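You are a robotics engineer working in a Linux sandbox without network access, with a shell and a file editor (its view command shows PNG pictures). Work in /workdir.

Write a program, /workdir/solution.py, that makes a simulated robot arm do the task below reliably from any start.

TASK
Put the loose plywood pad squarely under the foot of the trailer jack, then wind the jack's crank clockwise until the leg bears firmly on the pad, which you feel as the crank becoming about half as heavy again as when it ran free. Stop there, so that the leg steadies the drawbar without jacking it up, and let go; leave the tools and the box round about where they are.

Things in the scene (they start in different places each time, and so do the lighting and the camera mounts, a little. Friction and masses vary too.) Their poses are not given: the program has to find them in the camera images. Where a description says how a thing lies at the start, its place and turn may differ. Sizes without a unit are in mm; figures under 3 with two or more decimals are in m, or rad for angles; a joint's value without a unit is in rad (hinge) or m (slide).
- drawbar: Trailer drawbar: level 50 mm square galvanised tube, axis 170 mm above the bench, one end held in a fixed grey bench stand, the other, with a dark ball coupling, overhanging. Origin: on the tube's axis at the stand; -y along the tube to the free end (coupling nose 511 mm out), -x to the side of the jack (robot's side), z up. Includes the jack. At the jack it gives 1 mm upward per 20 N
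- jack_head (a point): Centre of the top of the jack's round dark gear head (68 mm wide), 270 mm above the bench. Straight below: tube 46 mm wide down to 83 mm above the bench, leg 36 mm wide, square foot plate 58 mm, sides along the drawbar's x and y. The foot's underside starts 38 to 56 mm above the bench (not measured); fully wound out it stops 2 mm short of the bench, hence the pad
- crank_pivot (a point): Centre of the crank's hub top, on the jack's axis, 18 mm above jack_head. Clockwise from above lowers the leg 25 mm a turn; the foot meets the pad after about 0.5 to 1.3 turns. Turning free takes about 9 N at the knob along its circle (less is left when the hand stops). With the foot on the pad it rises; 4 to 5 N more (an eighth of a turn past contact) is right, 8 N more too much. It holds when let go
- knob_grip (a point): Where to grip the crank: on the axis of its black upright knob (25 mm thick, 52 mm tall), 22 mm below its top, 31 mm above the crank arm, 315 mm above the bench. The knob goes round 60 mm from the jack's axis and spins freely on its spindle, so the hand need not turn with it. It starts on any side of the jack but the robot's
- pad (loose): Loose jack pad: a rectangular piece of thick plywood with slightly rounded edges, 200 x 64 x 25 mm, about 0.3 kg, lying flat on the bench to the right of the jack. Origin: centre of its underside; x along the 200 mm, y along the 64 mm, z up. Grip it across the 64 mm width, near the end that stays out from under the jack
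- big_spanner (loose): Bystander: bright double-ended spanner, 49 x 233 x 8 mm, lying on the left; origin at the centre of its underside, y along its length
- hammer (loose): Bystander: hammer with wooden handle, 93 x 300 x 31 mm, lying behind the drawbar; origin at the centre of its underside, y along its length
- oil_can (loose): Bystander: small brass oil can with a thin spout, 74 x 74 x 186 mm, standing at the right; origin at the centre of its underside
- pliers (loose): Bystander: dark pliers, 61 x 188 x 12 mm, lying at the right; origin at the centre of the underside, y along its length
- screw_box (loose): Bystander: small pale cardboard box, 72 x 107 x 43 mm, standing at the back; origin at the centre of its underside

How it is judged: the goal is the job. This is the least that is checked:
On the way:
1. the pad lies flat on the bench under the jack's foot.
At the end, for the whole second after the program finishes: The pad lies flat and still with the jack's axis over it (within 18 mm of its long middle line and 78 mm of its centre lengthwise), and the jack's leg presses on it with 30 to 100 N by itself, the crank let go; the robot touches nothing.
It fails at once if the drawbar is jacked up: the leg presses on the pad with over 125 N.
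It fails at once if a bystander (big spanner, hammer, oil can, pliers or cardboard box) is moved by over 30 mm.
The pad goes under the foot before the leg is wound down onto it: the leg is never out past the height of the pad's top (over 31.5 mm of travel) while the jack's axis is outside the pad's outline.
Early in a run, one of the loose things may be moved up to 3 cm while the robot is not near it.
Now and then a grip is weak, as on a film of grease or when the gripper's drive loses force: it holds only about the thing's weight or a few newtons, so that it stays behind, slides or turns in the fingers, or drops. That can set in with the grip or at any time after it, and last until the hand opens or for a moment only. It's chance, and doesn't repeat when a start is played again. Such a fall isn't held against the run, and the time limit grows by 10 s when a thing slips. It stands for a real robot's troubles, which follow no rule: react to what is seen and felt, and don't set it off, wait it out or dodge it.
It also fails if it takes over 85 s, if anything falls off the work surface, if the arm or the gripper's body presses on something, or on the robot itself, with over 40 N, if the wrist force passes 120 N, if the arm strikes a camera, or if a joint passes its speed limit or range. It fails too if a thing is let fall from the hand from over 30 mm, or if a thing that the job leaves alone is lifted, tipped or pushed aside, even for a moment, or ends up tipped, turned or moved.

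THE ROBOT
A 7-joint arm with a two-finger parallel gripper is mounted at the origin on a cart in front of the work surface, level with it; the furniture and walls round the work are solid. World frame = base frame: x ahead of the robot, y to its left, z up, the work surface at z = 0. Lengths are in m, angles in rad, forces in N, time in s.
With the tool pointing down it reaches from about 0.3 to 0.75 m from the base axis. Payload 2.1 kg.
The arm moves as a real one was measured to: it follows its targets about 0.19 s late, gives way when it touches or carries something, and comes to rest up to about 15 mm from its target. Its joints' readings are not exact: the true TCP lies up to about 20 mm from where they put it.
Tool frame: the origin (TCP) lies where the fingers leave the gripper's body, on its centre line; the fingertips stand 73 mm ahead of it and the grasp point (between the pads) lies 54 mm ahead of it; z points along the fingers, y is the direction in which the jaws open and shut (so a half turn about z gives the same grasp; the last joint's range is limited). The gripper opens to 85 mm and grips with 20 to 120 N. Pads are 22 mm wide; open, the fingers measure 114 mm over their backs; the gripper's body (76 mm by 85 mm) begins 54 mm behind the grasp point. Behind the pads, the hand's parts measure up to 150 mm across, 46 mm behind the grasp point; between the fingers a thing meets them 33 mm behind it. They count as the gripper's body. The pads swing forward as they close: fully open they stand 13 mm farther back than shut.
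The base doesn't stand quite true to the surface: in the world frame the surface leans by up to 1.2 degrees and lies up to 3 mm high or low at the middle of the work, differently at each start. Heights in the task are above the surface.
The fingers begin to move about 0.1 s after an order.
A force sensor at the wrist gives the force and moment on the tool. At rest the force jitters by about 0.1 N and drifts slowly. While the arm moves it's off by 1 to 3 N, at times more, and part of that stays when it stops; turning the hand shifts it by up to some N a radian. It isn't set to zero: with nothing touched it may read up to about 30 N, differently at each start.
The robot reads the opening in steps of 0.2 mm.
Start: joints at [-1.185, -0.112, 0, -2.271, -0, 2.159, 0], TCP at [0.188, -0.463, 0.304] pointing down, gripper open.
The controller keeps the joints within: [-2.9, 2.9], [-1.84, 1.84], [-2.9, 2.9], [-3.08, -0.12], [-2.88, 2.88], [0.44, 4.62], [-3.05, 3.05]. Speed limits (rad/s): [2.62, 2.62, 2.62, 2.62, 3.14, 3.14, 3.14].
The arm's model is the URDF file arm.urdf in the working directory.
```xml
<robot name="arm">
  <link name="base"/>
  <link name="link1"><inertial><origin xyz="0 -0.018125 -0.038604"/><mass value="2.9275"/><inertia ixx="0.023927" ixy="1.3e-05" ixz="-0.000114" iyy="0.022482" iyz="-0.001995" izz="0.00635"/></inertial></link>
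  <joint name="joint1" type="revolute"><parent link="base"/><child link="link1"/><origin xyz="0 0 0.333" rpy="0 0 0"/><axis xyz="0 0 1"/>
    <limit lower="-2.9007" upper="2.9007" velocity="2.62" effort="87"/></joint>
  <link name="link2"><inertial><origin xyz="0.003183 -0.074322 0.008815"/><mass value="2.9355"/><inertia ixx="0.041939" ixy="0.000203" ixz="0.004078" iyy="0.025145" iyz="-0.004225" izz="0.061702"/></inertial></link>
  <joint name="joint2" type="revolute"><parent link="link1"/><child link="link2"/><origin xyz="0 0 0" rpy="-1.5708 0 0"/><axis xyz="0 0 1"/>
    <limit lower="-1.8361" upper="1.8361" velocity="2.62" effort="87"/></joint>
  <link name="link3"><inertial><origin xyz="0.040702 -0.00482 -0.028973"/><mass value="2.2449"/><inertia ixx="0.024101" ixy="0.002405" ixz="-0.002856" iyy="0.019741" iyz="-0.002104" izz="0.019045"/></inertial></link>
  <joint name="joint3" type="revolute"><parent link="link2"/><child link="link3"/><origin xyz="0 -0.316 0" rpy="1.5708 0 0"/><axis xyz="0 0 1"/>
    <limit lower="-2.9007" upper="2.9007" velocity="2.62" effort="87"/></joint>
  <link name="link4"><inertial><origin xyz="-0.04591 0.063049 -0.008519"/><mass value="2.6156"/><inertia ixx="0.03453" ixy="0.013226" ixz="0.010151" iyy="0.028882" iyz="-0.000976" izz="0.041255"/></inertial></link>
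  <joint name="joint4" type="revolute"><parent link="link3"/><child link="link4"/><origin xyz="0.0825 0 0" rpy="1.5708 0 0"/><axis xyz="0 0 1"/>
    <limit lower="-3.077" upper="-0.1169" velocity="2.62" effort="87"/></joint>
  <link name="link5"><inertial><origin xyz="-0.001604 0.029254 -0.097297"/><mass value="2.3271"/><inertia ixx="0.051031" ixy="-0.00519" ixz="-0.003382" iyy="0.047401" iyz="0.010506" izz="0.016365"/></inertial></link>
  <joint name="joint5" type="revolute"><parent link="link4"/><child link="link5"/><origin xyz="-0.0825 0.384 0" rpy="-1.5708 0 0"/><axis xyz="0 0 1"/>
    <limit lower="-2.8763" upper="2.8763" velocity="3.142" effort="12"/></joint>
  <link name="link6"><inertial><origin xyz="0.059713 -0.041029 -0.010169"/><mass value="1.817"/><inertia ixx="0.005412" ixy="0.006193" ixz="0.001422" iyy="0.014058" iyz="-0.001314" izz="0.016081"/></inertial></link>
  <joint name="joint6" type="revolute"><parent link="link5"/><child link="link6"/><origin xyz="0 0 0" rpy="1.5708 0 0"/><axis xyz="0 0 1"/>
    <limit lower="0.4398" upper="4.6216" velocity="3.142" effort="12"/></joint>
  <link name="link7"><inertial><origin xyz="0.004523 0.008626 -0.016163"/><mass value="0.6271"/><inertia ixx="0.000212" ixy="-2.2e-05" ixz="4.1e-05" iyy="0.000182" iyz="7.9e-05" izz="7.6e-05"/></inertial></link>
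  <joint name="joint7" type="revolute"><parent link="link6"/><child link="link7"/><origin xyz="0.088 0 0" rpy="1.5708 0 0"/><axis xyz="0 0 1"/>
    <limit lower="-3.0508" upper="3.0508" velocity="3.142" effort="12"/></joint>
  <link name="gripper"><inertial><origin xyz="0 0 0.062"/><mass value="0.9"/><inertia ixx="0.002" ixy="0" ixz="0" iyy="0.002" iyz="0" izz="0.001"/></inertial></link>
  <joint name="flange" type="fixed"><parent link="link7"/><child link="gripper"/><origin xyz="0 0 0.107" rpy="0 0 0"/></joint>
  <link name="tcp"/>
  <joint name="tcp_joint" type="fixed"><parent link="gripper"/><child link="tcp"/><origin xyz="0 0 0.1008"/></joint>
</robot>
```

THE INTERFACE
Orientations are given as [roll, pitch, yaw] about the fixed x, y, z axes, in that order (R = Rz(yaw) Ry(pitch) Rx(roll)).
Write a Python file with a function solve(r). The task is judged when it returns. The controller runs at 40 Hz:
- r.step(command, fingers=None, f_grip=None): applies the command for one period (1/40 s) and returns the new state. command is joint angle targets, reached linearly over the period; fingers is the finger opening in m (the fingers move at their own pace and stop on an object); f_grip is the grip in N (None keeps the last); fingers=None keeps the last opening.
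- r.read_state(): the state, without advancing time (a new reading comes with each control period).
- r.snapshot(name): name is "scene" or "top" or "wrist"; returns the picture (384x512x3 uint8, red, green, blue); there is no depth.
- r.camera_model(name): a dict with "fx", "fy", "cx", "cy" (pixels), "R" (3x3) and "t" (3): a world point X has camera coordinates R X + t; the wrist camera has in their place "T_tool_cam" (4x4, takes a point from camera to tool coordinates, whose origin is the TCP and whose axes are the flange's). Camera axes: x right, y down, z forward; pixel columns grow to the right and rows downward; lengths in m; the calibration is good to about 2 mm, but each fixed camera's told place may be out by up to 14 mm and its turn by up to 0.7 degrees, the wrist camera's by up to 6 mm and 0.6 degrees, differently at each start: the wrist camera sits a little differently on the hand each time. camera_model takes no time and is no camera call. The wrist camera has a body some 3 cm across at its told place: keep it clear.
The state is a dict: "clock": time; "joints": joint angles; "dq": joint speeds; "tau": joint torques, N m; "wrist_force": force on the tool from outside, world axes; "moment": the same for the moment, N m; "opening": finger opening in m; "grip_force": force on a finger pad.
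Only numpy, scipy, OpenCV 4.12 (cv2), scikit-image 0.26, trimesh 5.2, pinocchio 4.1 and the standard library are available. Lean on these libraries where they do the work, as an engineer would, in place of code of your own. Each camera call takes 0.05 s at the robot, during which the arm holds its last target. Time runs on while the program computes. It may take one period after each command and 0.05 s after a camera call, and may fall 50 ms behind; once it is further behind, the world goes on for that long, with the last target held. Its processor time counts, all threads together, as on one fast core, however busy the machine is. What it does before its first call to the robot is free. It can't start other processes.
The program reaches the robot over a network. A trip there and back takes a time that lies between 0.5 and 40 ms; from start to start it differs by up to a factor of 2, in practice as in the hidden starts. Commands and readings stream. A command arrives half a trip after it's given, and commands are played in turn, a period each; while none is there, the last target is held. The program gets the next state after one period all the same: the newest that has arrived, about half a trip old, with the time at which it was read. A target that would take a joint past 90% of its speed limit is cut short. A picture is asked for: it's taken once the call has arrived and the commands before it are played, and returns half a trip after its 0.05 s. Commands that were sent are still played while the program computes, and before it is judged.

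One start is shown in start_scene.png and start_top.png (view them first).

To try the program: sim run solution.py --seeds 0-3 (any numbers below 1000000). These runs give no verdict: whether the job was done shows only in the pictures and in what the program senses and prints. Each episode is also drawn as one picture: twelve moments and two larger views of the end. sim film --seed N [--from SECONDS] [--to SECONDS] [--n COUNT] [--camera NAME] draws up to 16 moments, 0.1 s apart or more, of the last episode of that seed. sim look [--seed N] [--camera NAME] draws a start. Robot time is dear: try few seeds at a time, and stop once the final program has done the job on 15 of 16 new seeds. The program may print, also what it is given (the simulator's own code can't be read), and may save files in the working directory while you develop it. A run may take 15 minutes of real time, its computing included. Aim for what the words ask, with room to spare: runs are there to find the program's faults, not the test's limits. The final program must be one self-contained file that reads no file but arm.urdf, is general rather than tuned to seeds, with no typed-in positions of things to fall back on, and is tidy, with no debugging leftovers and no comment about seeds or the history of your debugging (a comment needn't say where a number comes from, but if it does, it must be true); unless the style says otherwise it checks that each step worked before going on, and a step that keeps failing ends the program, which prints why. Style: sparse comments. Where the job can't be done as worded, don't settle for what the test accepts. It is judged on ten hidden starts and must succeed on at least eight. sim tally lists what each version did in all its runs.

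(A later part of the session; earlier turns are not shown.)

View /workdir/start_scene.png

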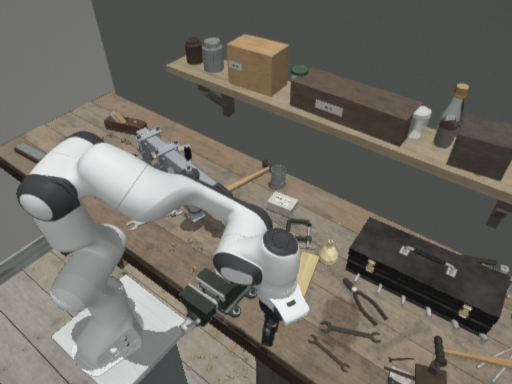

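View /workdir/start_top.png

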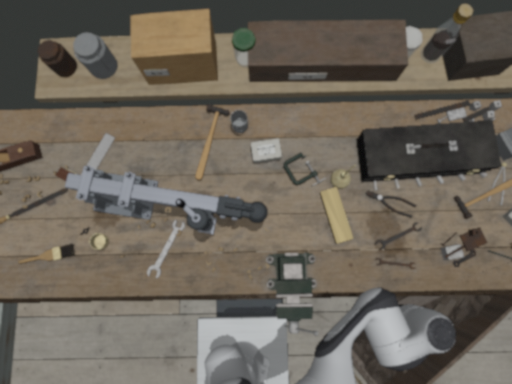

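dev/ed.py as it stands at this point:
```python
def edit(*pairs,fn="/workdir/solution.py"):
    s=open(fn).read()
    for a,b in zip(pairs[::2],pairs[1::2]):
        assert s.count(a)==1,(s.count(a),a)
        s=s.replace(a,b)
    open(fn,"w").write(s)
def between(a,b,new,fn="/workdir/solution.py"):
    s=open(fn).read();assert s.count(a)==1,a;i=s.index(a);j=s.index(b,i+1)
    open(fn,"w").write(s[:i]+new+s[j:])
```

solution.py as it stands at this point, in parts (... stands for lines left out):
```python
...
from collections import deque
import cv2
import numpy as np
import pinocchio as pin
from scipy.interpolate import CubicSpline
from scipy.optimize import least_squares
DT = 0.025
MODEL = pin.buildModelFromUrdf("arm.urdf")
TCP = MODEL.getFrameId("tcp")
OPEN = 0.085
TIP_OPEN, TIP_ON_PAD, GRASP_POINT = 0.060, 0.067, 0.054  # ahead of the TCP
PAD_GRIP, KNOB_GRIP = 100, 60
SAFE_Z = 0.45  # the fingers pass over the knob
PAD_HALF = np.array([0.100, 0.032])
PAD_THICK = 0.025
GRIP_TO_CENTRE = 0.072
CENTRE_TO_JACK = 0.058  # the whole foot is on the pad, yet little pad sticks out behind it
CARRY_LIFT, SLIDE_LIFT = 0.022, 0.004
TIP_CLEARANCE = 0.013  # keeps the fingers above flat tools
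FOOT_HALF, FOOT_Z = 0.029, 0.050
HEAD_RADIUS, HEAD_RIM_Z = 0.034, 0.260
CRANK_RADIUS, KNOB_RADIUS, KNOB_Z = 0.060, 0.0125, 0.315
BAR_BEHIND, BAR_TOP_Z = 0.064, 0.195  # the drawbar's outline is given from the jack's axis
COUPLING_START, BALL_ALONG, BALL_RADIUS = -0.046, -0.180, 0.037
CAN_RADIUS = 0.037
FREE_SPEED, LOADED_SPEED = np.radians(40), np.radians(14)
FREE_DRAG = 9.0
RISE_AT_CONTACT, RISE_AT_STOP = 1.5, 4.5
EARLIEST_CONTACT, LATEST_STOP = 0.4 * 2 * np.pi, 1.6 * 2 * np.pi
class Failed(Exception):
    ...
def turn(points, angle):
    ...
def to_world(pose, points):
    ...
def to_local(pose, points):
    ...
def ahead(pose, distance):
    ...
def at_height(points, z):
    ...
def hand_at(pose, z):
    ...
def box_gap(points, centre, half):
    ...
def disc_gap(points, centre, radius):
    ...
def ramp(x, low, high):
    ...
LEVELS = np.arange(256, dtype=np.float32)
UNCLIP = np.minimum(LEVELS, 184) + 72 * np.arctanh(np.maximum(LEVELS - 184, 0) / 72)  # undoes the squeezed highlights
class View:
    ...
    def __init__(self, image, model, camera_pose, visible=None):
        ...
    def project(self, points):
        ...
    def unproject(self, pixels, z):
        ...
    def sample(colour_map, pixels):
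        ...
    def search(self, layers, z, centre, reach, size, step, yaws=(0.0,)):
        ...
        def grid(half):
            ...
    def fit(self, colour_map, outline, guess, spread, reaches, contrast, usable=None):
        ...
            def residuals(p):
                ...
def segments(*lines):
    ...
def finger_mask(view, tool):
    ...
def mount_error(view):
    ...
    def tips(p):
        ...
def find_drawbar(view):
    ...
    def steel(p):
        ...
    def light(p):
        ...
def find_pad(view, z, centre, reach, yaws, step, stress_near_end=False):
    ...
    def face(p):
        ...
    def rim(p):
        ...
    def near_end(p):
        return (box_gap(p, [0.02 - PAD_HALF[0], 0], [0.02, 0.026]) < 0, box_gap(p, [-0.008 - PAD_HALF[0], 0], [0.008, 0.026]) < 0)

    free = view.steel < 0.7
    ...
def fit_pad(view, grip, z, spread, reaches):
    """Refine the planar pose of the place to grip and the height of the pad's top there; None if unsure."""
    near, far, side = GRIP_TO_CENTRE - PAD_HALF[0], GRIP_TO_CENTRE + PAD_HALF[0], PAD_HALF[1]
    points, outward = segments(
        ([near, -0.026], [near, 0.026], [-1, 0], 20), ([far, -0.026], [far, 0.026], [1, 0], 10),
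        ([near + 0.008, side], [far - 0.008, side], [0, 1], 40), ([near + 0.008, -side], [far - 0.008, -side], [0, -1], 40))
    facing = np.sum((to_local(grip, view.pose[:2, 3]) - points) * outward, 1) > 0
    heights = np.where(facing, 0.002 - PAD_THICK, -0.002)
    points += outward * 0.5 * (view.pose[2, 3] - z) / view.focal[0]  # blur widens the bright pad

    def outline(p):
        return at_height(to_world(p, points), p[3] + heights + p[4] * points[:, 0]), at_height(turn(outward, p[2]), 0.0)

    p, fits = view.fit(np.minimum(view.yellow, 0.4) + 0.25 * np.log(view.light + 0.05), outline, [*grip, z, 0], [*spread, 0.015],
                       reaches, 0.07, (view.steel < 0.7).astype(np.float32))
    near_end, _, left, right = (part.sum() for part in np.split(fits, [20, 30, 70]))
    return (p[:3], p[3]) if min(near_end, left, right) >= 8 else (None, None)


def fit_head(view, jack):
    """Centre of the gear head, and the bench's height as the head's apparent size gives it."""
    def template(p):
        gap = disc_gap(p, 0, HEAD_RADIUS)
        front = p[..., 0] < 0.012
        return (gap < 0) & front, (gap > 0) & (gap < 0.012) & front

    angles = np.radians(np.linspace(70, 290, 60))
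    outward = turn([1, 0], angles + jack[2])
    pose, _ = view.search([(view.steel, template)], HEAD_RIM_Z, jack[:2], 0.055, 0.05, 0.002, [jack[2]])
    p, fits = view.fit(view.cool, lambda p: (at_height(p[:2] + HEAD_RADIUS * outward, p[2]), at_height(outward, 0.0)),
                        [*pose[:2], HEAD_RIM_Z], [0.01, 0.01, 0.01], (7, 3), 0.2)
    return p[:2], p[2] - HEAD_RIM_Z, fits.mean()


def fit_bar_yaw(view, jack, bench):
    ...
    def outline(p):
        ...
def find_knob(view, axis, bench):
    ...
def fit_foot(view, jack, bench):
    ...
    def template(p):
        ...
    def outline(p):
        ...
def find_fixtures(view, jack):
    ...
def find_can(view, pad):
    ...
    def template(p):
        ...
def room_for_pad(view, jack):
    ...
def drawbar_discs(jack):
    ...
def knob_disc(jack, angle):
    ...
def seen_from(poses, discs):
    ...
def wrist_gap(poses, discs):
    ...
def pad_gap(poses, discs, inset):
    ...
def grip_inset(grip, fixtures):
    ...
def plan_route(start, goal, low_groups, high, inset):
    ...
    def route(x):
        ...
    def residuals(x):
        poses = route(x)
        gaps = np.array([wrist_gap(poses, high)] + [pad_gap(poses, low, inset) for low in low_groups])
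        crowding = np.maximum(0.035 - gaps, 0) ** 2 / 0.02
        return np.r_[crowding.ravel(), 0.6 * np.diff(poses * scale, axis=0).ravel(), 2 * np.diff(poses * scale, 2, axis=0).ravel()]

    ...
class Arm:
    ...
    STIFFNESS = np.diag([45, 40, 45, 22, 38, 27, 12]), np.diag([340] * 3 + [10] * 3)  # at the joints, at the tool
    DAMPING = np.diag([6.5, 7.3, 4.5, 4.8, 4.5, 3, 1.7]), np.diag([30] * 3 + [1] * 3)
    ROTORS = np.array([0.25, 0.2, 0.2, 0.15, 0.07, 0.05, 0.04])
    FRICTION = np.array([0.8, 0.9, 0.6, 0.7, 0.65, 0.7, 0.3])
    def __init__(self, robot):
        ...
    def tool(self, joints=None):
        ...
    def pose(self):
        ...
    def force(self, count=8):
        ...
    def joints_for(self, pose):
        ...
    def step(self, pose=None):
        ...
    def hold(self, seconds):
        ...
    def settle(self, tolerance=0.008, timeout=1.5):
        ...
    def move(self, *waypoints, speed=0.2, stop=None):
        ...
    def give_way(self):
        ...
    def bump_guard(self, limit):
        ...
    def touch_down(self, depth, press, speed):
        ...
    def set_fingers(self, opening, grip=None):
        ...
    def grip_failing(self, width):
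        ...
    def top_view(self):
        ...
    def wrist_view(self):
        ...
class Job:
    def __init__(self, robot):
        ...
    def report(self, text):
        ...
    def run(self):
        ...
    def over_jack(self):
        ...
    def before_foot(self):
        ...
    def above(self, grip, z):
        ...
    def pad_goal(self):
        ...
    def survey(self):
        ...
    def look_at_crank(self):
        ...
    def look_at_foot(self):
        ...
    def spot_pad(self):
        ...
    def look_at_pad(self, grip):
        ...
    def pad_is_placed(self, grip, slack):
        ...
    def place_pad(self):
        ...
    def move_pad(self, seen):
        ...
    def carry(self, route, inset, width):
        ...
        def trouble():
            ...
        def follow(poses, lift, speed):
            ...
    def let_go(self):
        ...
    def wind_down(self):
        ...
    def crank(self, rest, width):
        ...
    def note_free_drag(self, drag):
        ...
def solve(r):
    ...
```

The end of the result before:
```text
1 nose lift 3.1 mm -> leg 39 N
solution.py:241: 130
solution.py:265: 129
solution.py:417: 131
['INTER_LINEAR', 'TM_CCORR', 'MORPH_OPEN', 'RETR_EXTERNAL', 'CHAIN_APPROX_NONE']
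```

```bash
cd /workdir && python - <<'E'
import sys;sys.path.insert(0,"dev")
from ed import *
edit('''        return (box_gap(p, [0.02 - PAD_HALF[0], 0], [0.02, 0.026]) < 0, box_gap(p, [-0.008 - PAD_HALF[0], 0], [0.008, 0.026]) < 0)
''','''        return (box_gap(p, [0.02 - PAD_HALF[0], 0], [0.02, 0.026]) < 0,
                box_gap(p, [-0.008 - PAD_HALF[0], 0], [0.008, 0.026]) < 0)
''',
'''    p, fits = view.fit(np.minimum(view.yellow, 0.4) + 0.25 * np.log(view.light + 0.05), outline, [*grip, z, 0], [*spread, 0.015],
                       reaches, 0.07, (view.steel < 0.7).astype(np.float32))
''','''    plywood = np.minimum(view.yellow, 0.4) + 0.25 * np.log(view.light + 0.05)
    free = (view.steel < 0.7).astype(np.float32)
    p, fits = view.fit(plywood, outline, [*grip, z, 0], [*spread, 0.015], reaches, 0.07, free)
''',
'''        return np.r_[crowding.ravel(), 0.6 * np.diff(poses * scale, axis=0).ravel(), 2 * np.diff(poses * scale, 2, axis=0).ravel()]
''','''        steps = np.diff(poses * scale, axis=0)
        return np.r_[crowding.ravel(), 0.6 * steps.ravel(), 2 * np.diff(steps, axis=0).ravel()]
''',
'''                        [*pose[:2], HEAD_RIM_Z]''','''                       [*pose[:2], HEAD_RIM_Z]''')
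E
sim run solution.py --seeds 2000-2003
```

```text
seed 2000: ran (42.91 s, 0.47 s of it while the program computed)
  peaks (forces smoothed over 0.04 s; joint_speed as a share of its limit): {'wrist_N': 18.58, 'joint_speed': 0.64}
  printed:
      6.7 s  jack found at [ 0.535  0.104 -0.045]
     24.4 s  the jack's axis is 58 mm along the pad and -2.1 mm across it, 0.8 degrees off square
     39.8 s  stopped after 0.82 turns: the crank's drag rose from 9.7 N to 14.8 N
     41.6 s  done
seed 2001: ran (52.66 s, 0.57 s of it while the program computed)
  peaks (forces smoothed over 0.04 s; joint_speed as a share of its limit): {'wrist_N': 21.63, 'joint_speed': 0.44}
  printed:
      7.2 s  jack found at [ 0.601 -0.024 -0.006]
     23.2 s  the jack's axis is 59 mm along the pad and 3.9 mm across it, -0.6 degrees off square
     33.0 s  the jack's axis is 55 mm along the pad and 1.8 mm across it, -0.1 degrees off square
     49.5 s  stopped after 1.01 turns: the crank's drag rose from 9.3 N to 14.2 N
     51.3 s  done
seed 2002: ran (53.73 s, 0.64 s of it while the program computed)
  peaks (forces smoothed over 0.04 s; joint_speed as a share of its limit): {'wrist_N': 20.79, 'joint_speed': 0.68}
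  printed:
      6.8 s  jack found at [ 0.553  0.152 -0.041]
     26.1 s  the jack's axis is 73 mm along the pad and -1.0 mm across it, -0.5 degrees off square
     35.4 s  the jack's axis is 58 mm along the pad and 1.7 mm across it, -0.2 degrees off square
     50.6 s  stopped after 0.86 turns: the crank's drag rose from 9.3 N to 14.1 N
     52.4 s  done
seed 2003: ran (40.78 s, 0.47 s of it while the program computed)
  peaks (forces smoothed over 0.04 s; joint_speed as a share of its limit): {'wrist_N': 17.81, 'joint_speed': 0.56}
  printed:
      6.5 s  jack found at [0.56  0.08  0.073]
     23.7 s  the jack's axis is 59 mm along the pad and 0.3 mm across it, 0.3 degrees off square
     37.7 s  stopped after 0.68 turns: the crank's drag rose from 9.3 N to 14.3 N
     39.5 s  done
seed 2000 drawn, picture: /workdir/pics/film_31_2000.png
seed 2001 drawn, picture: /workdir/pics/film_31_2001.png
seed 2002 drawn, picture: /workdir/pics/film_31_2002.png
seed 2003 drawn, picture: /workdir/pics/film_31_2003.png
4 run
```

View /workdir/pics/film_31_2002.png

```bash
cd /workdir && sim film --seed 2002 --from 12 --to 27 --n 16 --camera wrist; sim tally | tail -2
cat > dev/ends.py <<'E'
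import sys,glob,cv2,numpy as np
rows=[]
for n in sys.argv[1:]:
    f=sorted(glob.glob(f"pics/film_*_{n}.png"),key=lambda s:int(s.split("_")[1]))[0];im=cv2.imread(f)
    r=np.hstack([cv2.resize(im[:225,:300],(600,450)),cv2.resize(im[450:675,900:],(600,450)),im[675:]]);r=cv2.resize(r,None,fx=.82,fy=.82,interpolation=cv2.INTER_AREA)
    cv2.putText(r,n,(5,40),0,.9,(0,255,255),2);rows.append(r)
cv2.imwrite("dev/a.png",np.vstack(rows))
E
python dev/ends.py 2000 2001 2002 2003
```

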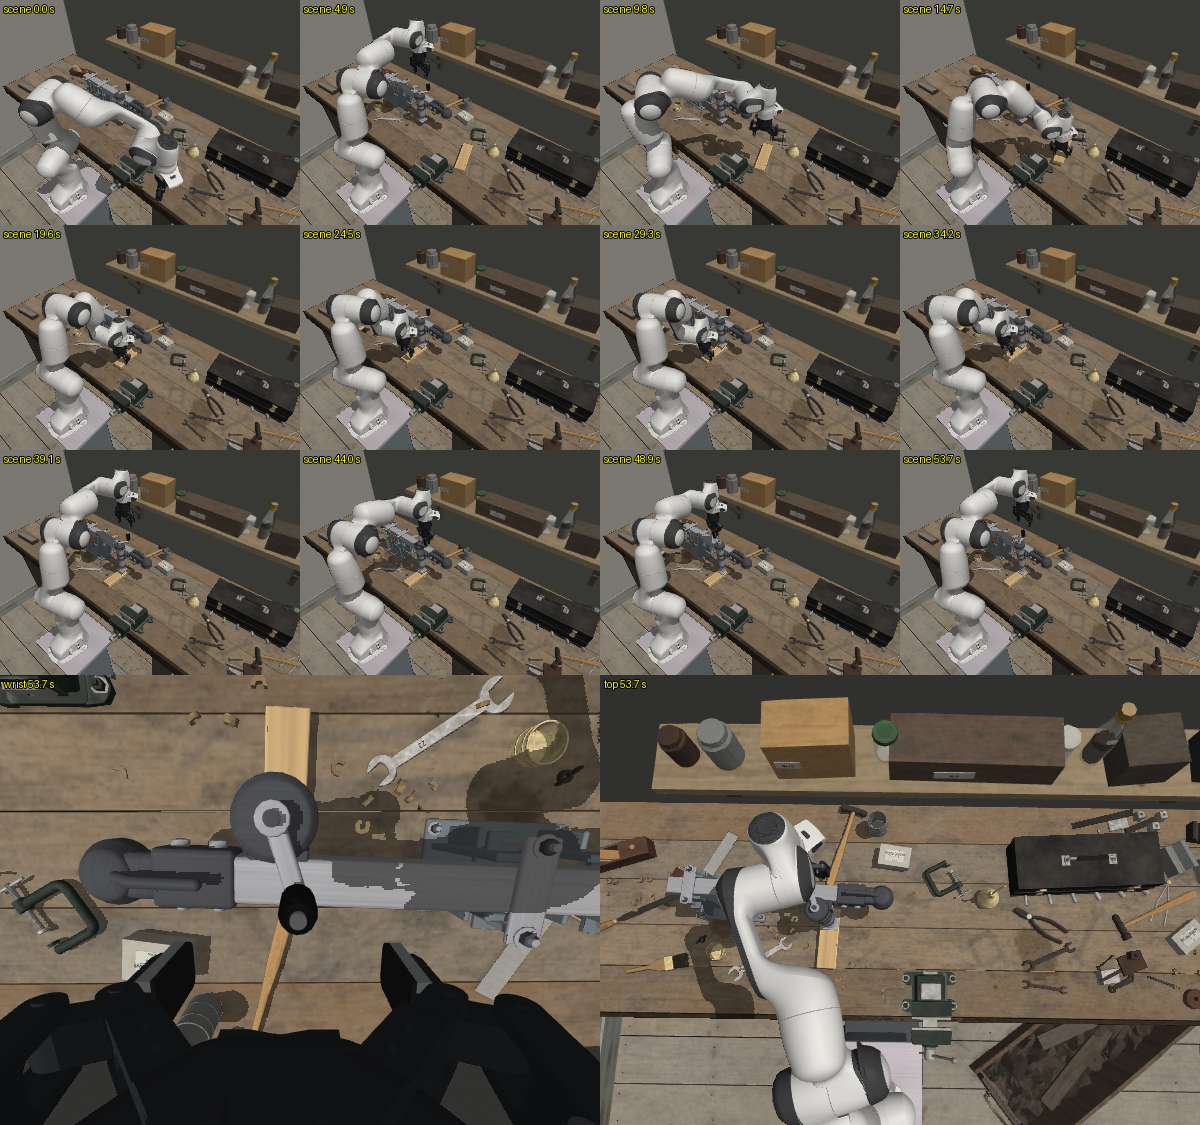

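```text
picture: /workdir/pics/part_0_2002.png
version 10, dev/rec.py: 1 runs, on seeds 1; peak wrist force 18 N, highest fall 0 mm, largest shift of a thing to be left alone 0 mm
version 11, solution.py as it stands: 4 runs, on seeds 2000-2003; peak wrist force 22 N, highest fall 0 mm, largest shift of a thing to be left alone 0 mm
```

View /workdir/pics/part_0_2002.png

View /workdir/dev/a.png

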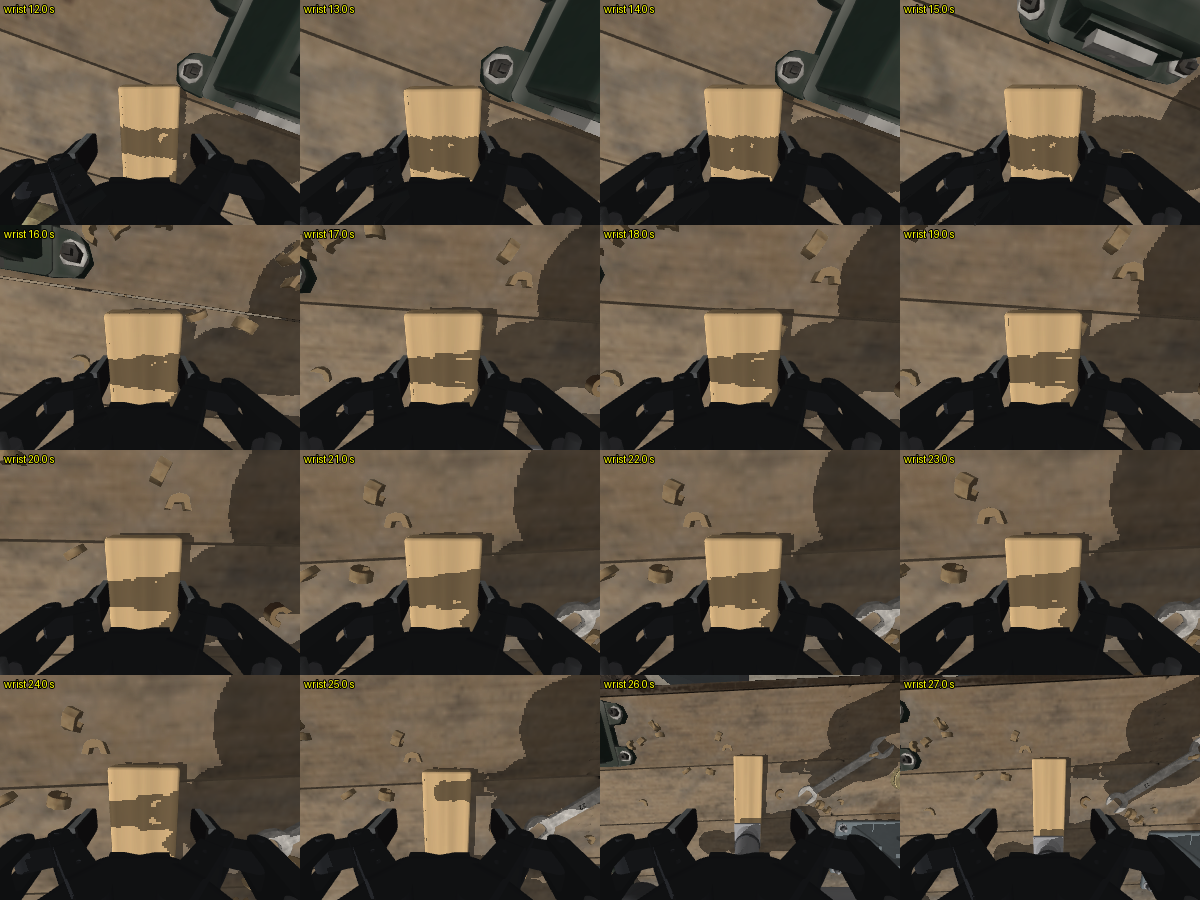

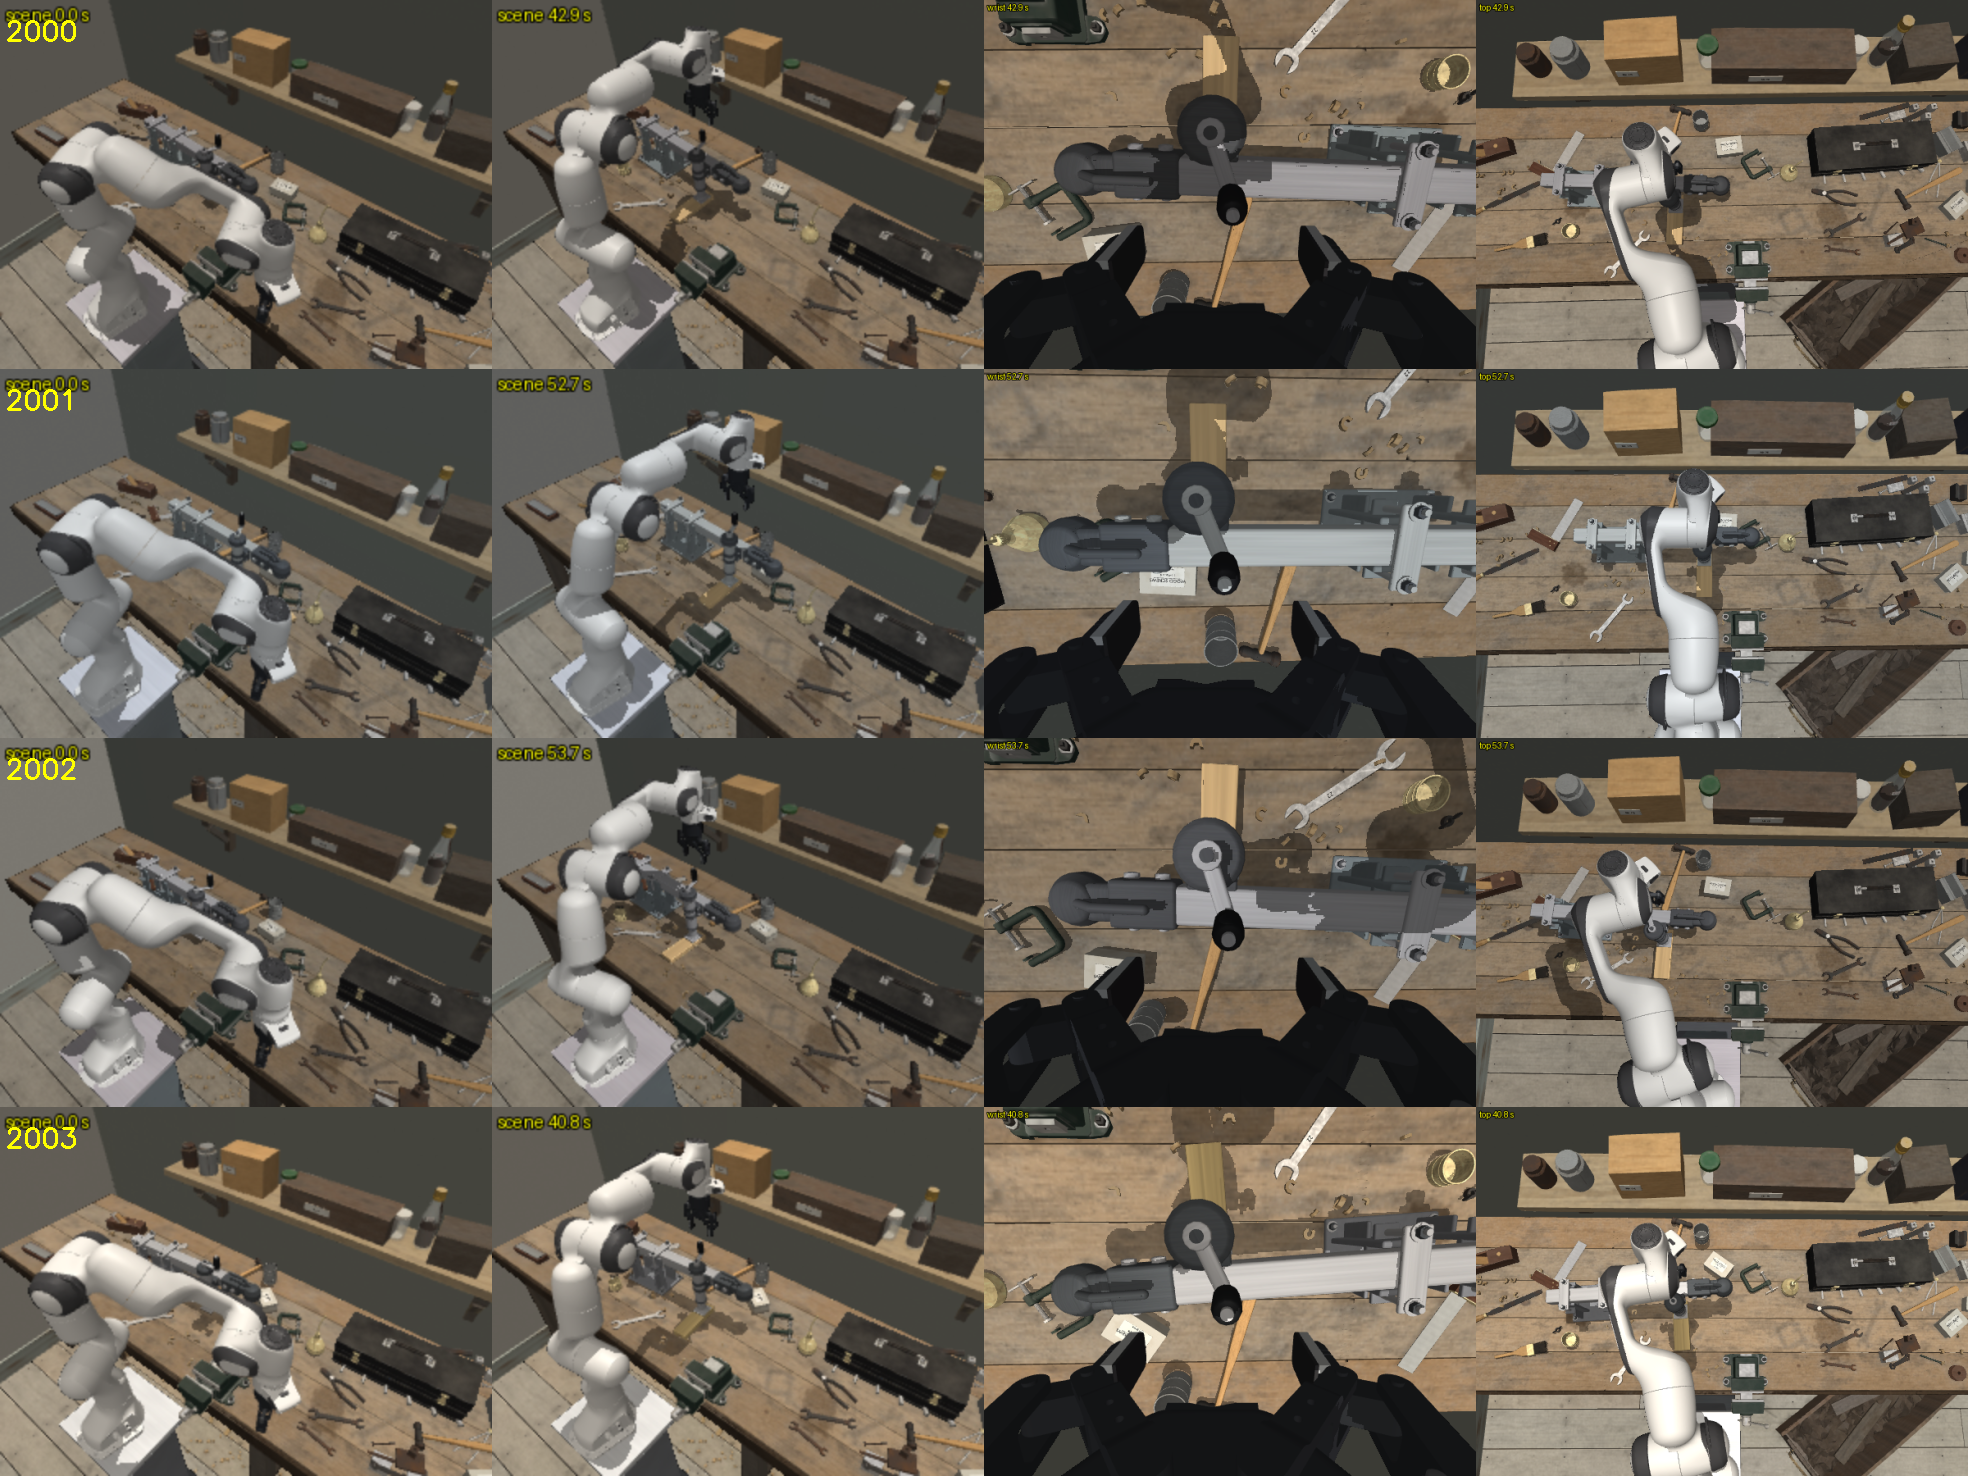

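```bash
cd /workdir && sim run solution.py --seeds 2004-2007; python dev/ends.py 2004 2005 2006 2007; sim tally | tail -1
```

View /workdir/dev/a.png

```text
seed 2004: ran (45.37 s, 0.5 s of it while the program computed)
  peaks (forces smoothed over 0.04 s; joint_speed as a share of its limit): {'wrist_N': 17.0, 'joint_speed': 0.73}
  printed:
      6.7 s  jack found at [ 0.512  0.131 -0.121]
     26.7 s  the jack's axis is 56 mm along the pad and -3.0 mm across it, 0.3 degrees off square
     42.2 s  stopped after 0.91 turns: the crank's drag rose from 9.3 N to 14.1 N
     44.0 s  done
seed 2005: ran (45.46 s, 0.43 s of it while the program computed)
  peaks (forces smoothed over 0.04 s; joint_speed as a share of its limit): {'wrist_N': 19.2, 'joint_speed': 0.46}
  printed:
      6.5 s  jack found at [0.582 0.046 0.144]
     23.2 s  the jack's axis is 59 mm along the pad and 1.6 mm across it, -0.0 degrees off square
     42.3 s  stopped after 1.26 turns: the crank's drag rose from 9.3 N to 14.2 N
     44.1 s  done
seed 2006: ran (44.73 s, 0.45 s of it while the program computed)
  peaks (forces smoothed over 0.04 s; joint_speed as a share of its limit): {'wrist_N': 18.63, 'joint_speed': 0.56}
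  printed:
      6.6 s  jack found at [ 0.558  0.069 -0.115]
     25.3 s  the jack's axis is 53 mm along the pad and -1.6 mm across it, -0.1 degrees off square
     41.6 s  stopped after 0.88 turns: the crank's drag rose from 9.0 N to 13.7 N
     43.4 s  done
seed 2007: ran (43.28 s, 0.48 s of it while the program computed)
  peaks (forces smoothed over 0.04 s; joint_speed as a share of its limit): {'wrist_N': 20.46, 'joint_speed': 0.49}
  printed:
      6.3 s  jack found at [0.562 0.025 0.001]
     22.7 s  the jack's axis is 53 mm along the pad and -0.6 mm across it, 0.1 degrees off square
     40.2 s  stopped after 1.10 turns: the crank's drag rose from 9.3 N to 14.1 N
     42.0 s  done
seed 2004 drawn, picture: /workdir/pics/film_35_2004.png
seed 2005 drawn, picture: /workdir/pics/film_35_2005.png
seed 2006 drawn, picture: /workdir/pics/film_35_2006.png
seed 2007 drawn, picture: /workdir/pics/film_35_2007.png
4 run
version 11, solution.py as it stands: 8 runs, on seeds 2000-2007; peak wrist force 22 N, highest fall 0 mm, largest shift of a thing to be left alone 0 mm
```

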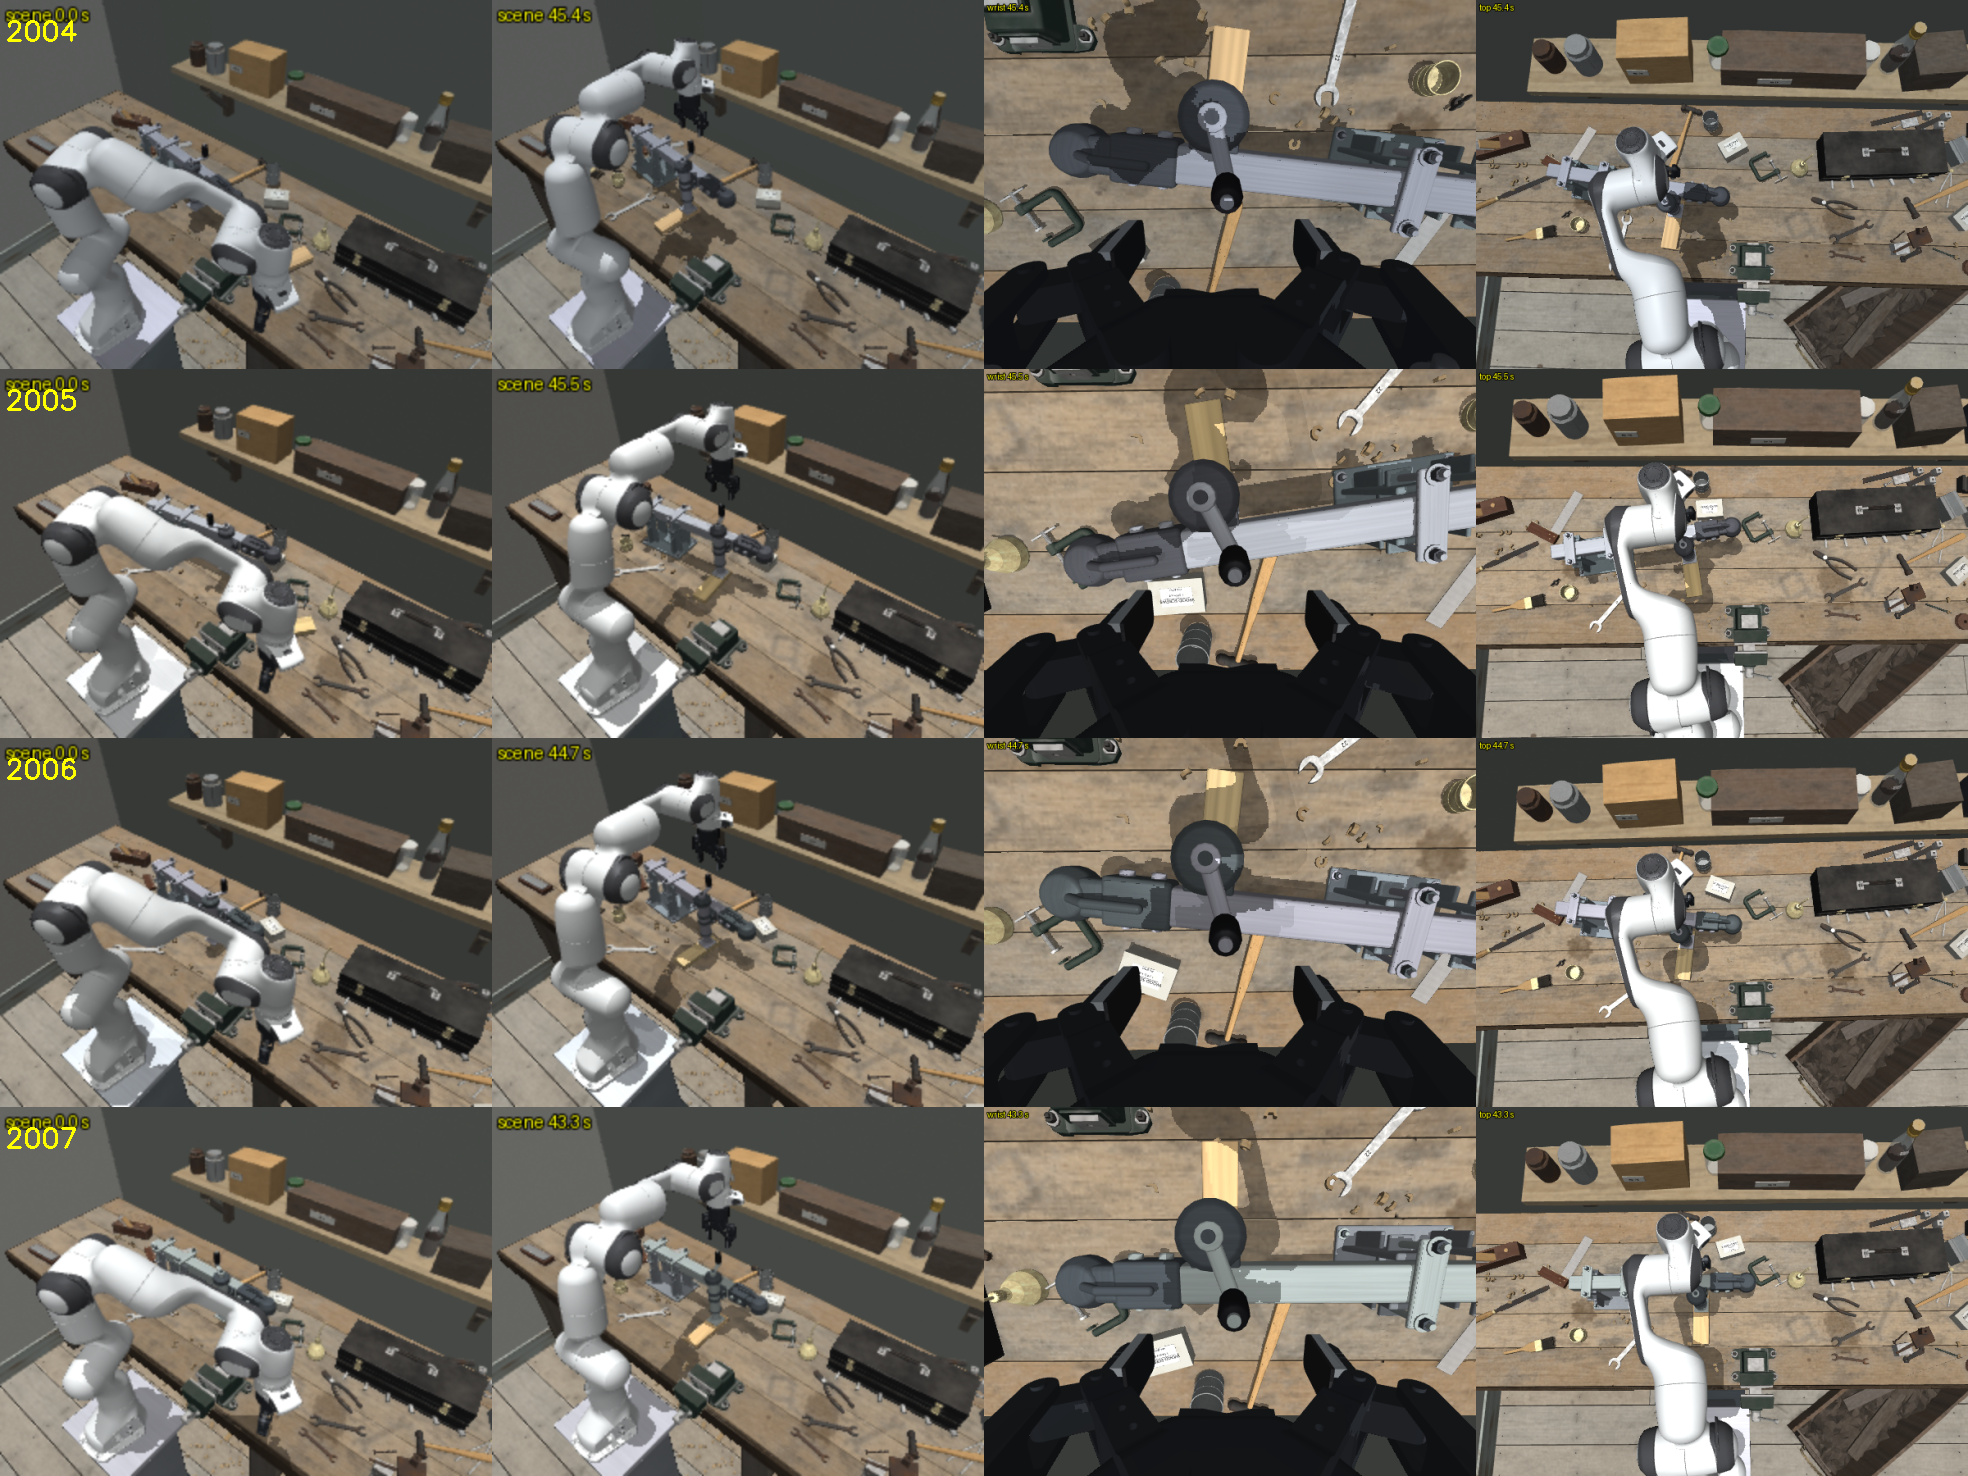

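```bash
cd /workdir && sim run solution.py --seeds 2008-2011; python dev/ends.py 2008 2009 2010 2011; sim tally | tail -1
```

View /workdir/dev/a.png

```text
seed 2008: ran (46.18 s, 0.47 s of it while the program computed)
  peaks (forces smoothed over 0.04 s; joint_speed as a share of its limit): {'wrist_N': 17.65, 'joint_speed': 0.67}
  printed:
      6.6 s  jack found at [ 0.544  0.131 -0.113]
     25.2 s  the jack's axis is 57 mm along the pad and -0.6 mm across it, -0.3 degrees off square
     43.0 s  stopped after 1.12 turns: the crank's drag rose from 9.3 N to 14.2 N
     44.8 s  done
seed 2009: ran (57.0 s, 0.66 s of it while the program computed)
  peaks (forces smoothed over 0.04 s; joint_speed as a share of its limit): {'wrist_N': 24.94, 'joint_speed': 0.61}
  printed:
      7.4 s  jack found at [ 0.531  0.047 -0.165]
     26.8 s  the jack's axis is 92 mm along the pad and -2.1 mm across it, -0.1 degrees off square
     36.8 s  the jack's axis is 59 mm along the pad and 1.9 mm across it, -0.3 degrees off square
     53.9 s  stopped after 1.08 turns: the crank's drag rose from 9.2 N to 14.0 N
     55.7 s  done
seed 2010: ran (41.53 s, 0.5 s of it while the program computed)
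  peaks (forces smoothed over 0.04 s; joint_speed as a share of its limit): {'wrist_N': 17.48, 'joint_speed': 0.61}
  printed:
      7.3 s  jack found at [ 0.519  0.029 -0.108]
     23.6 s  the jack's axis is 55 mm along the pad and 0.3 mm across it, 0.2 degrees off square
     38.4 s  stopped after 0.77 turns: the crank's drag rose from 9.3 N to 14.3 N
     40.2 s  done
seed 2011: ran (51.0 s, 0.77 s of it while the program computed)
  peaks (forces smoothed over 0.04 s; joint_speed as a share of its limit): {'wrist_N': 16.04, 'joint_speed': 0.58}
  printed:
      6.4 s  jack found at [ 0.518  0.043 -0.168]
     10.7 s  the pad is not made out from close by
     15.6 s  the pad is not made out from close by
     32.3 s  the jack's axis is 55 mm along the pad and -1.8 mm across it, -0.4 degrees off square
     47.9 s  stopped after 0.89 turns: the crank's drag rose from 9.3 N to 14.2 N
     49.7 s  done
seed 2008 drawn, picture: /workdir/pics/film_39_2008.png
seed 2009 drawn, picture: /workdir/pics/film_39_2009.png
seed 2010 drawn, picture: /workdir/pics/film_39_2010.png
seed 2011 drawn, picture: /workdir/pics/film_39_2011.png
4 run
version 11, solution.py as it stands: 12 runs, on seeds 2000-2011; peak wrist force 25 N, highest fall 0 mm, largest shift of a thing to be left alone 0 mm
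```

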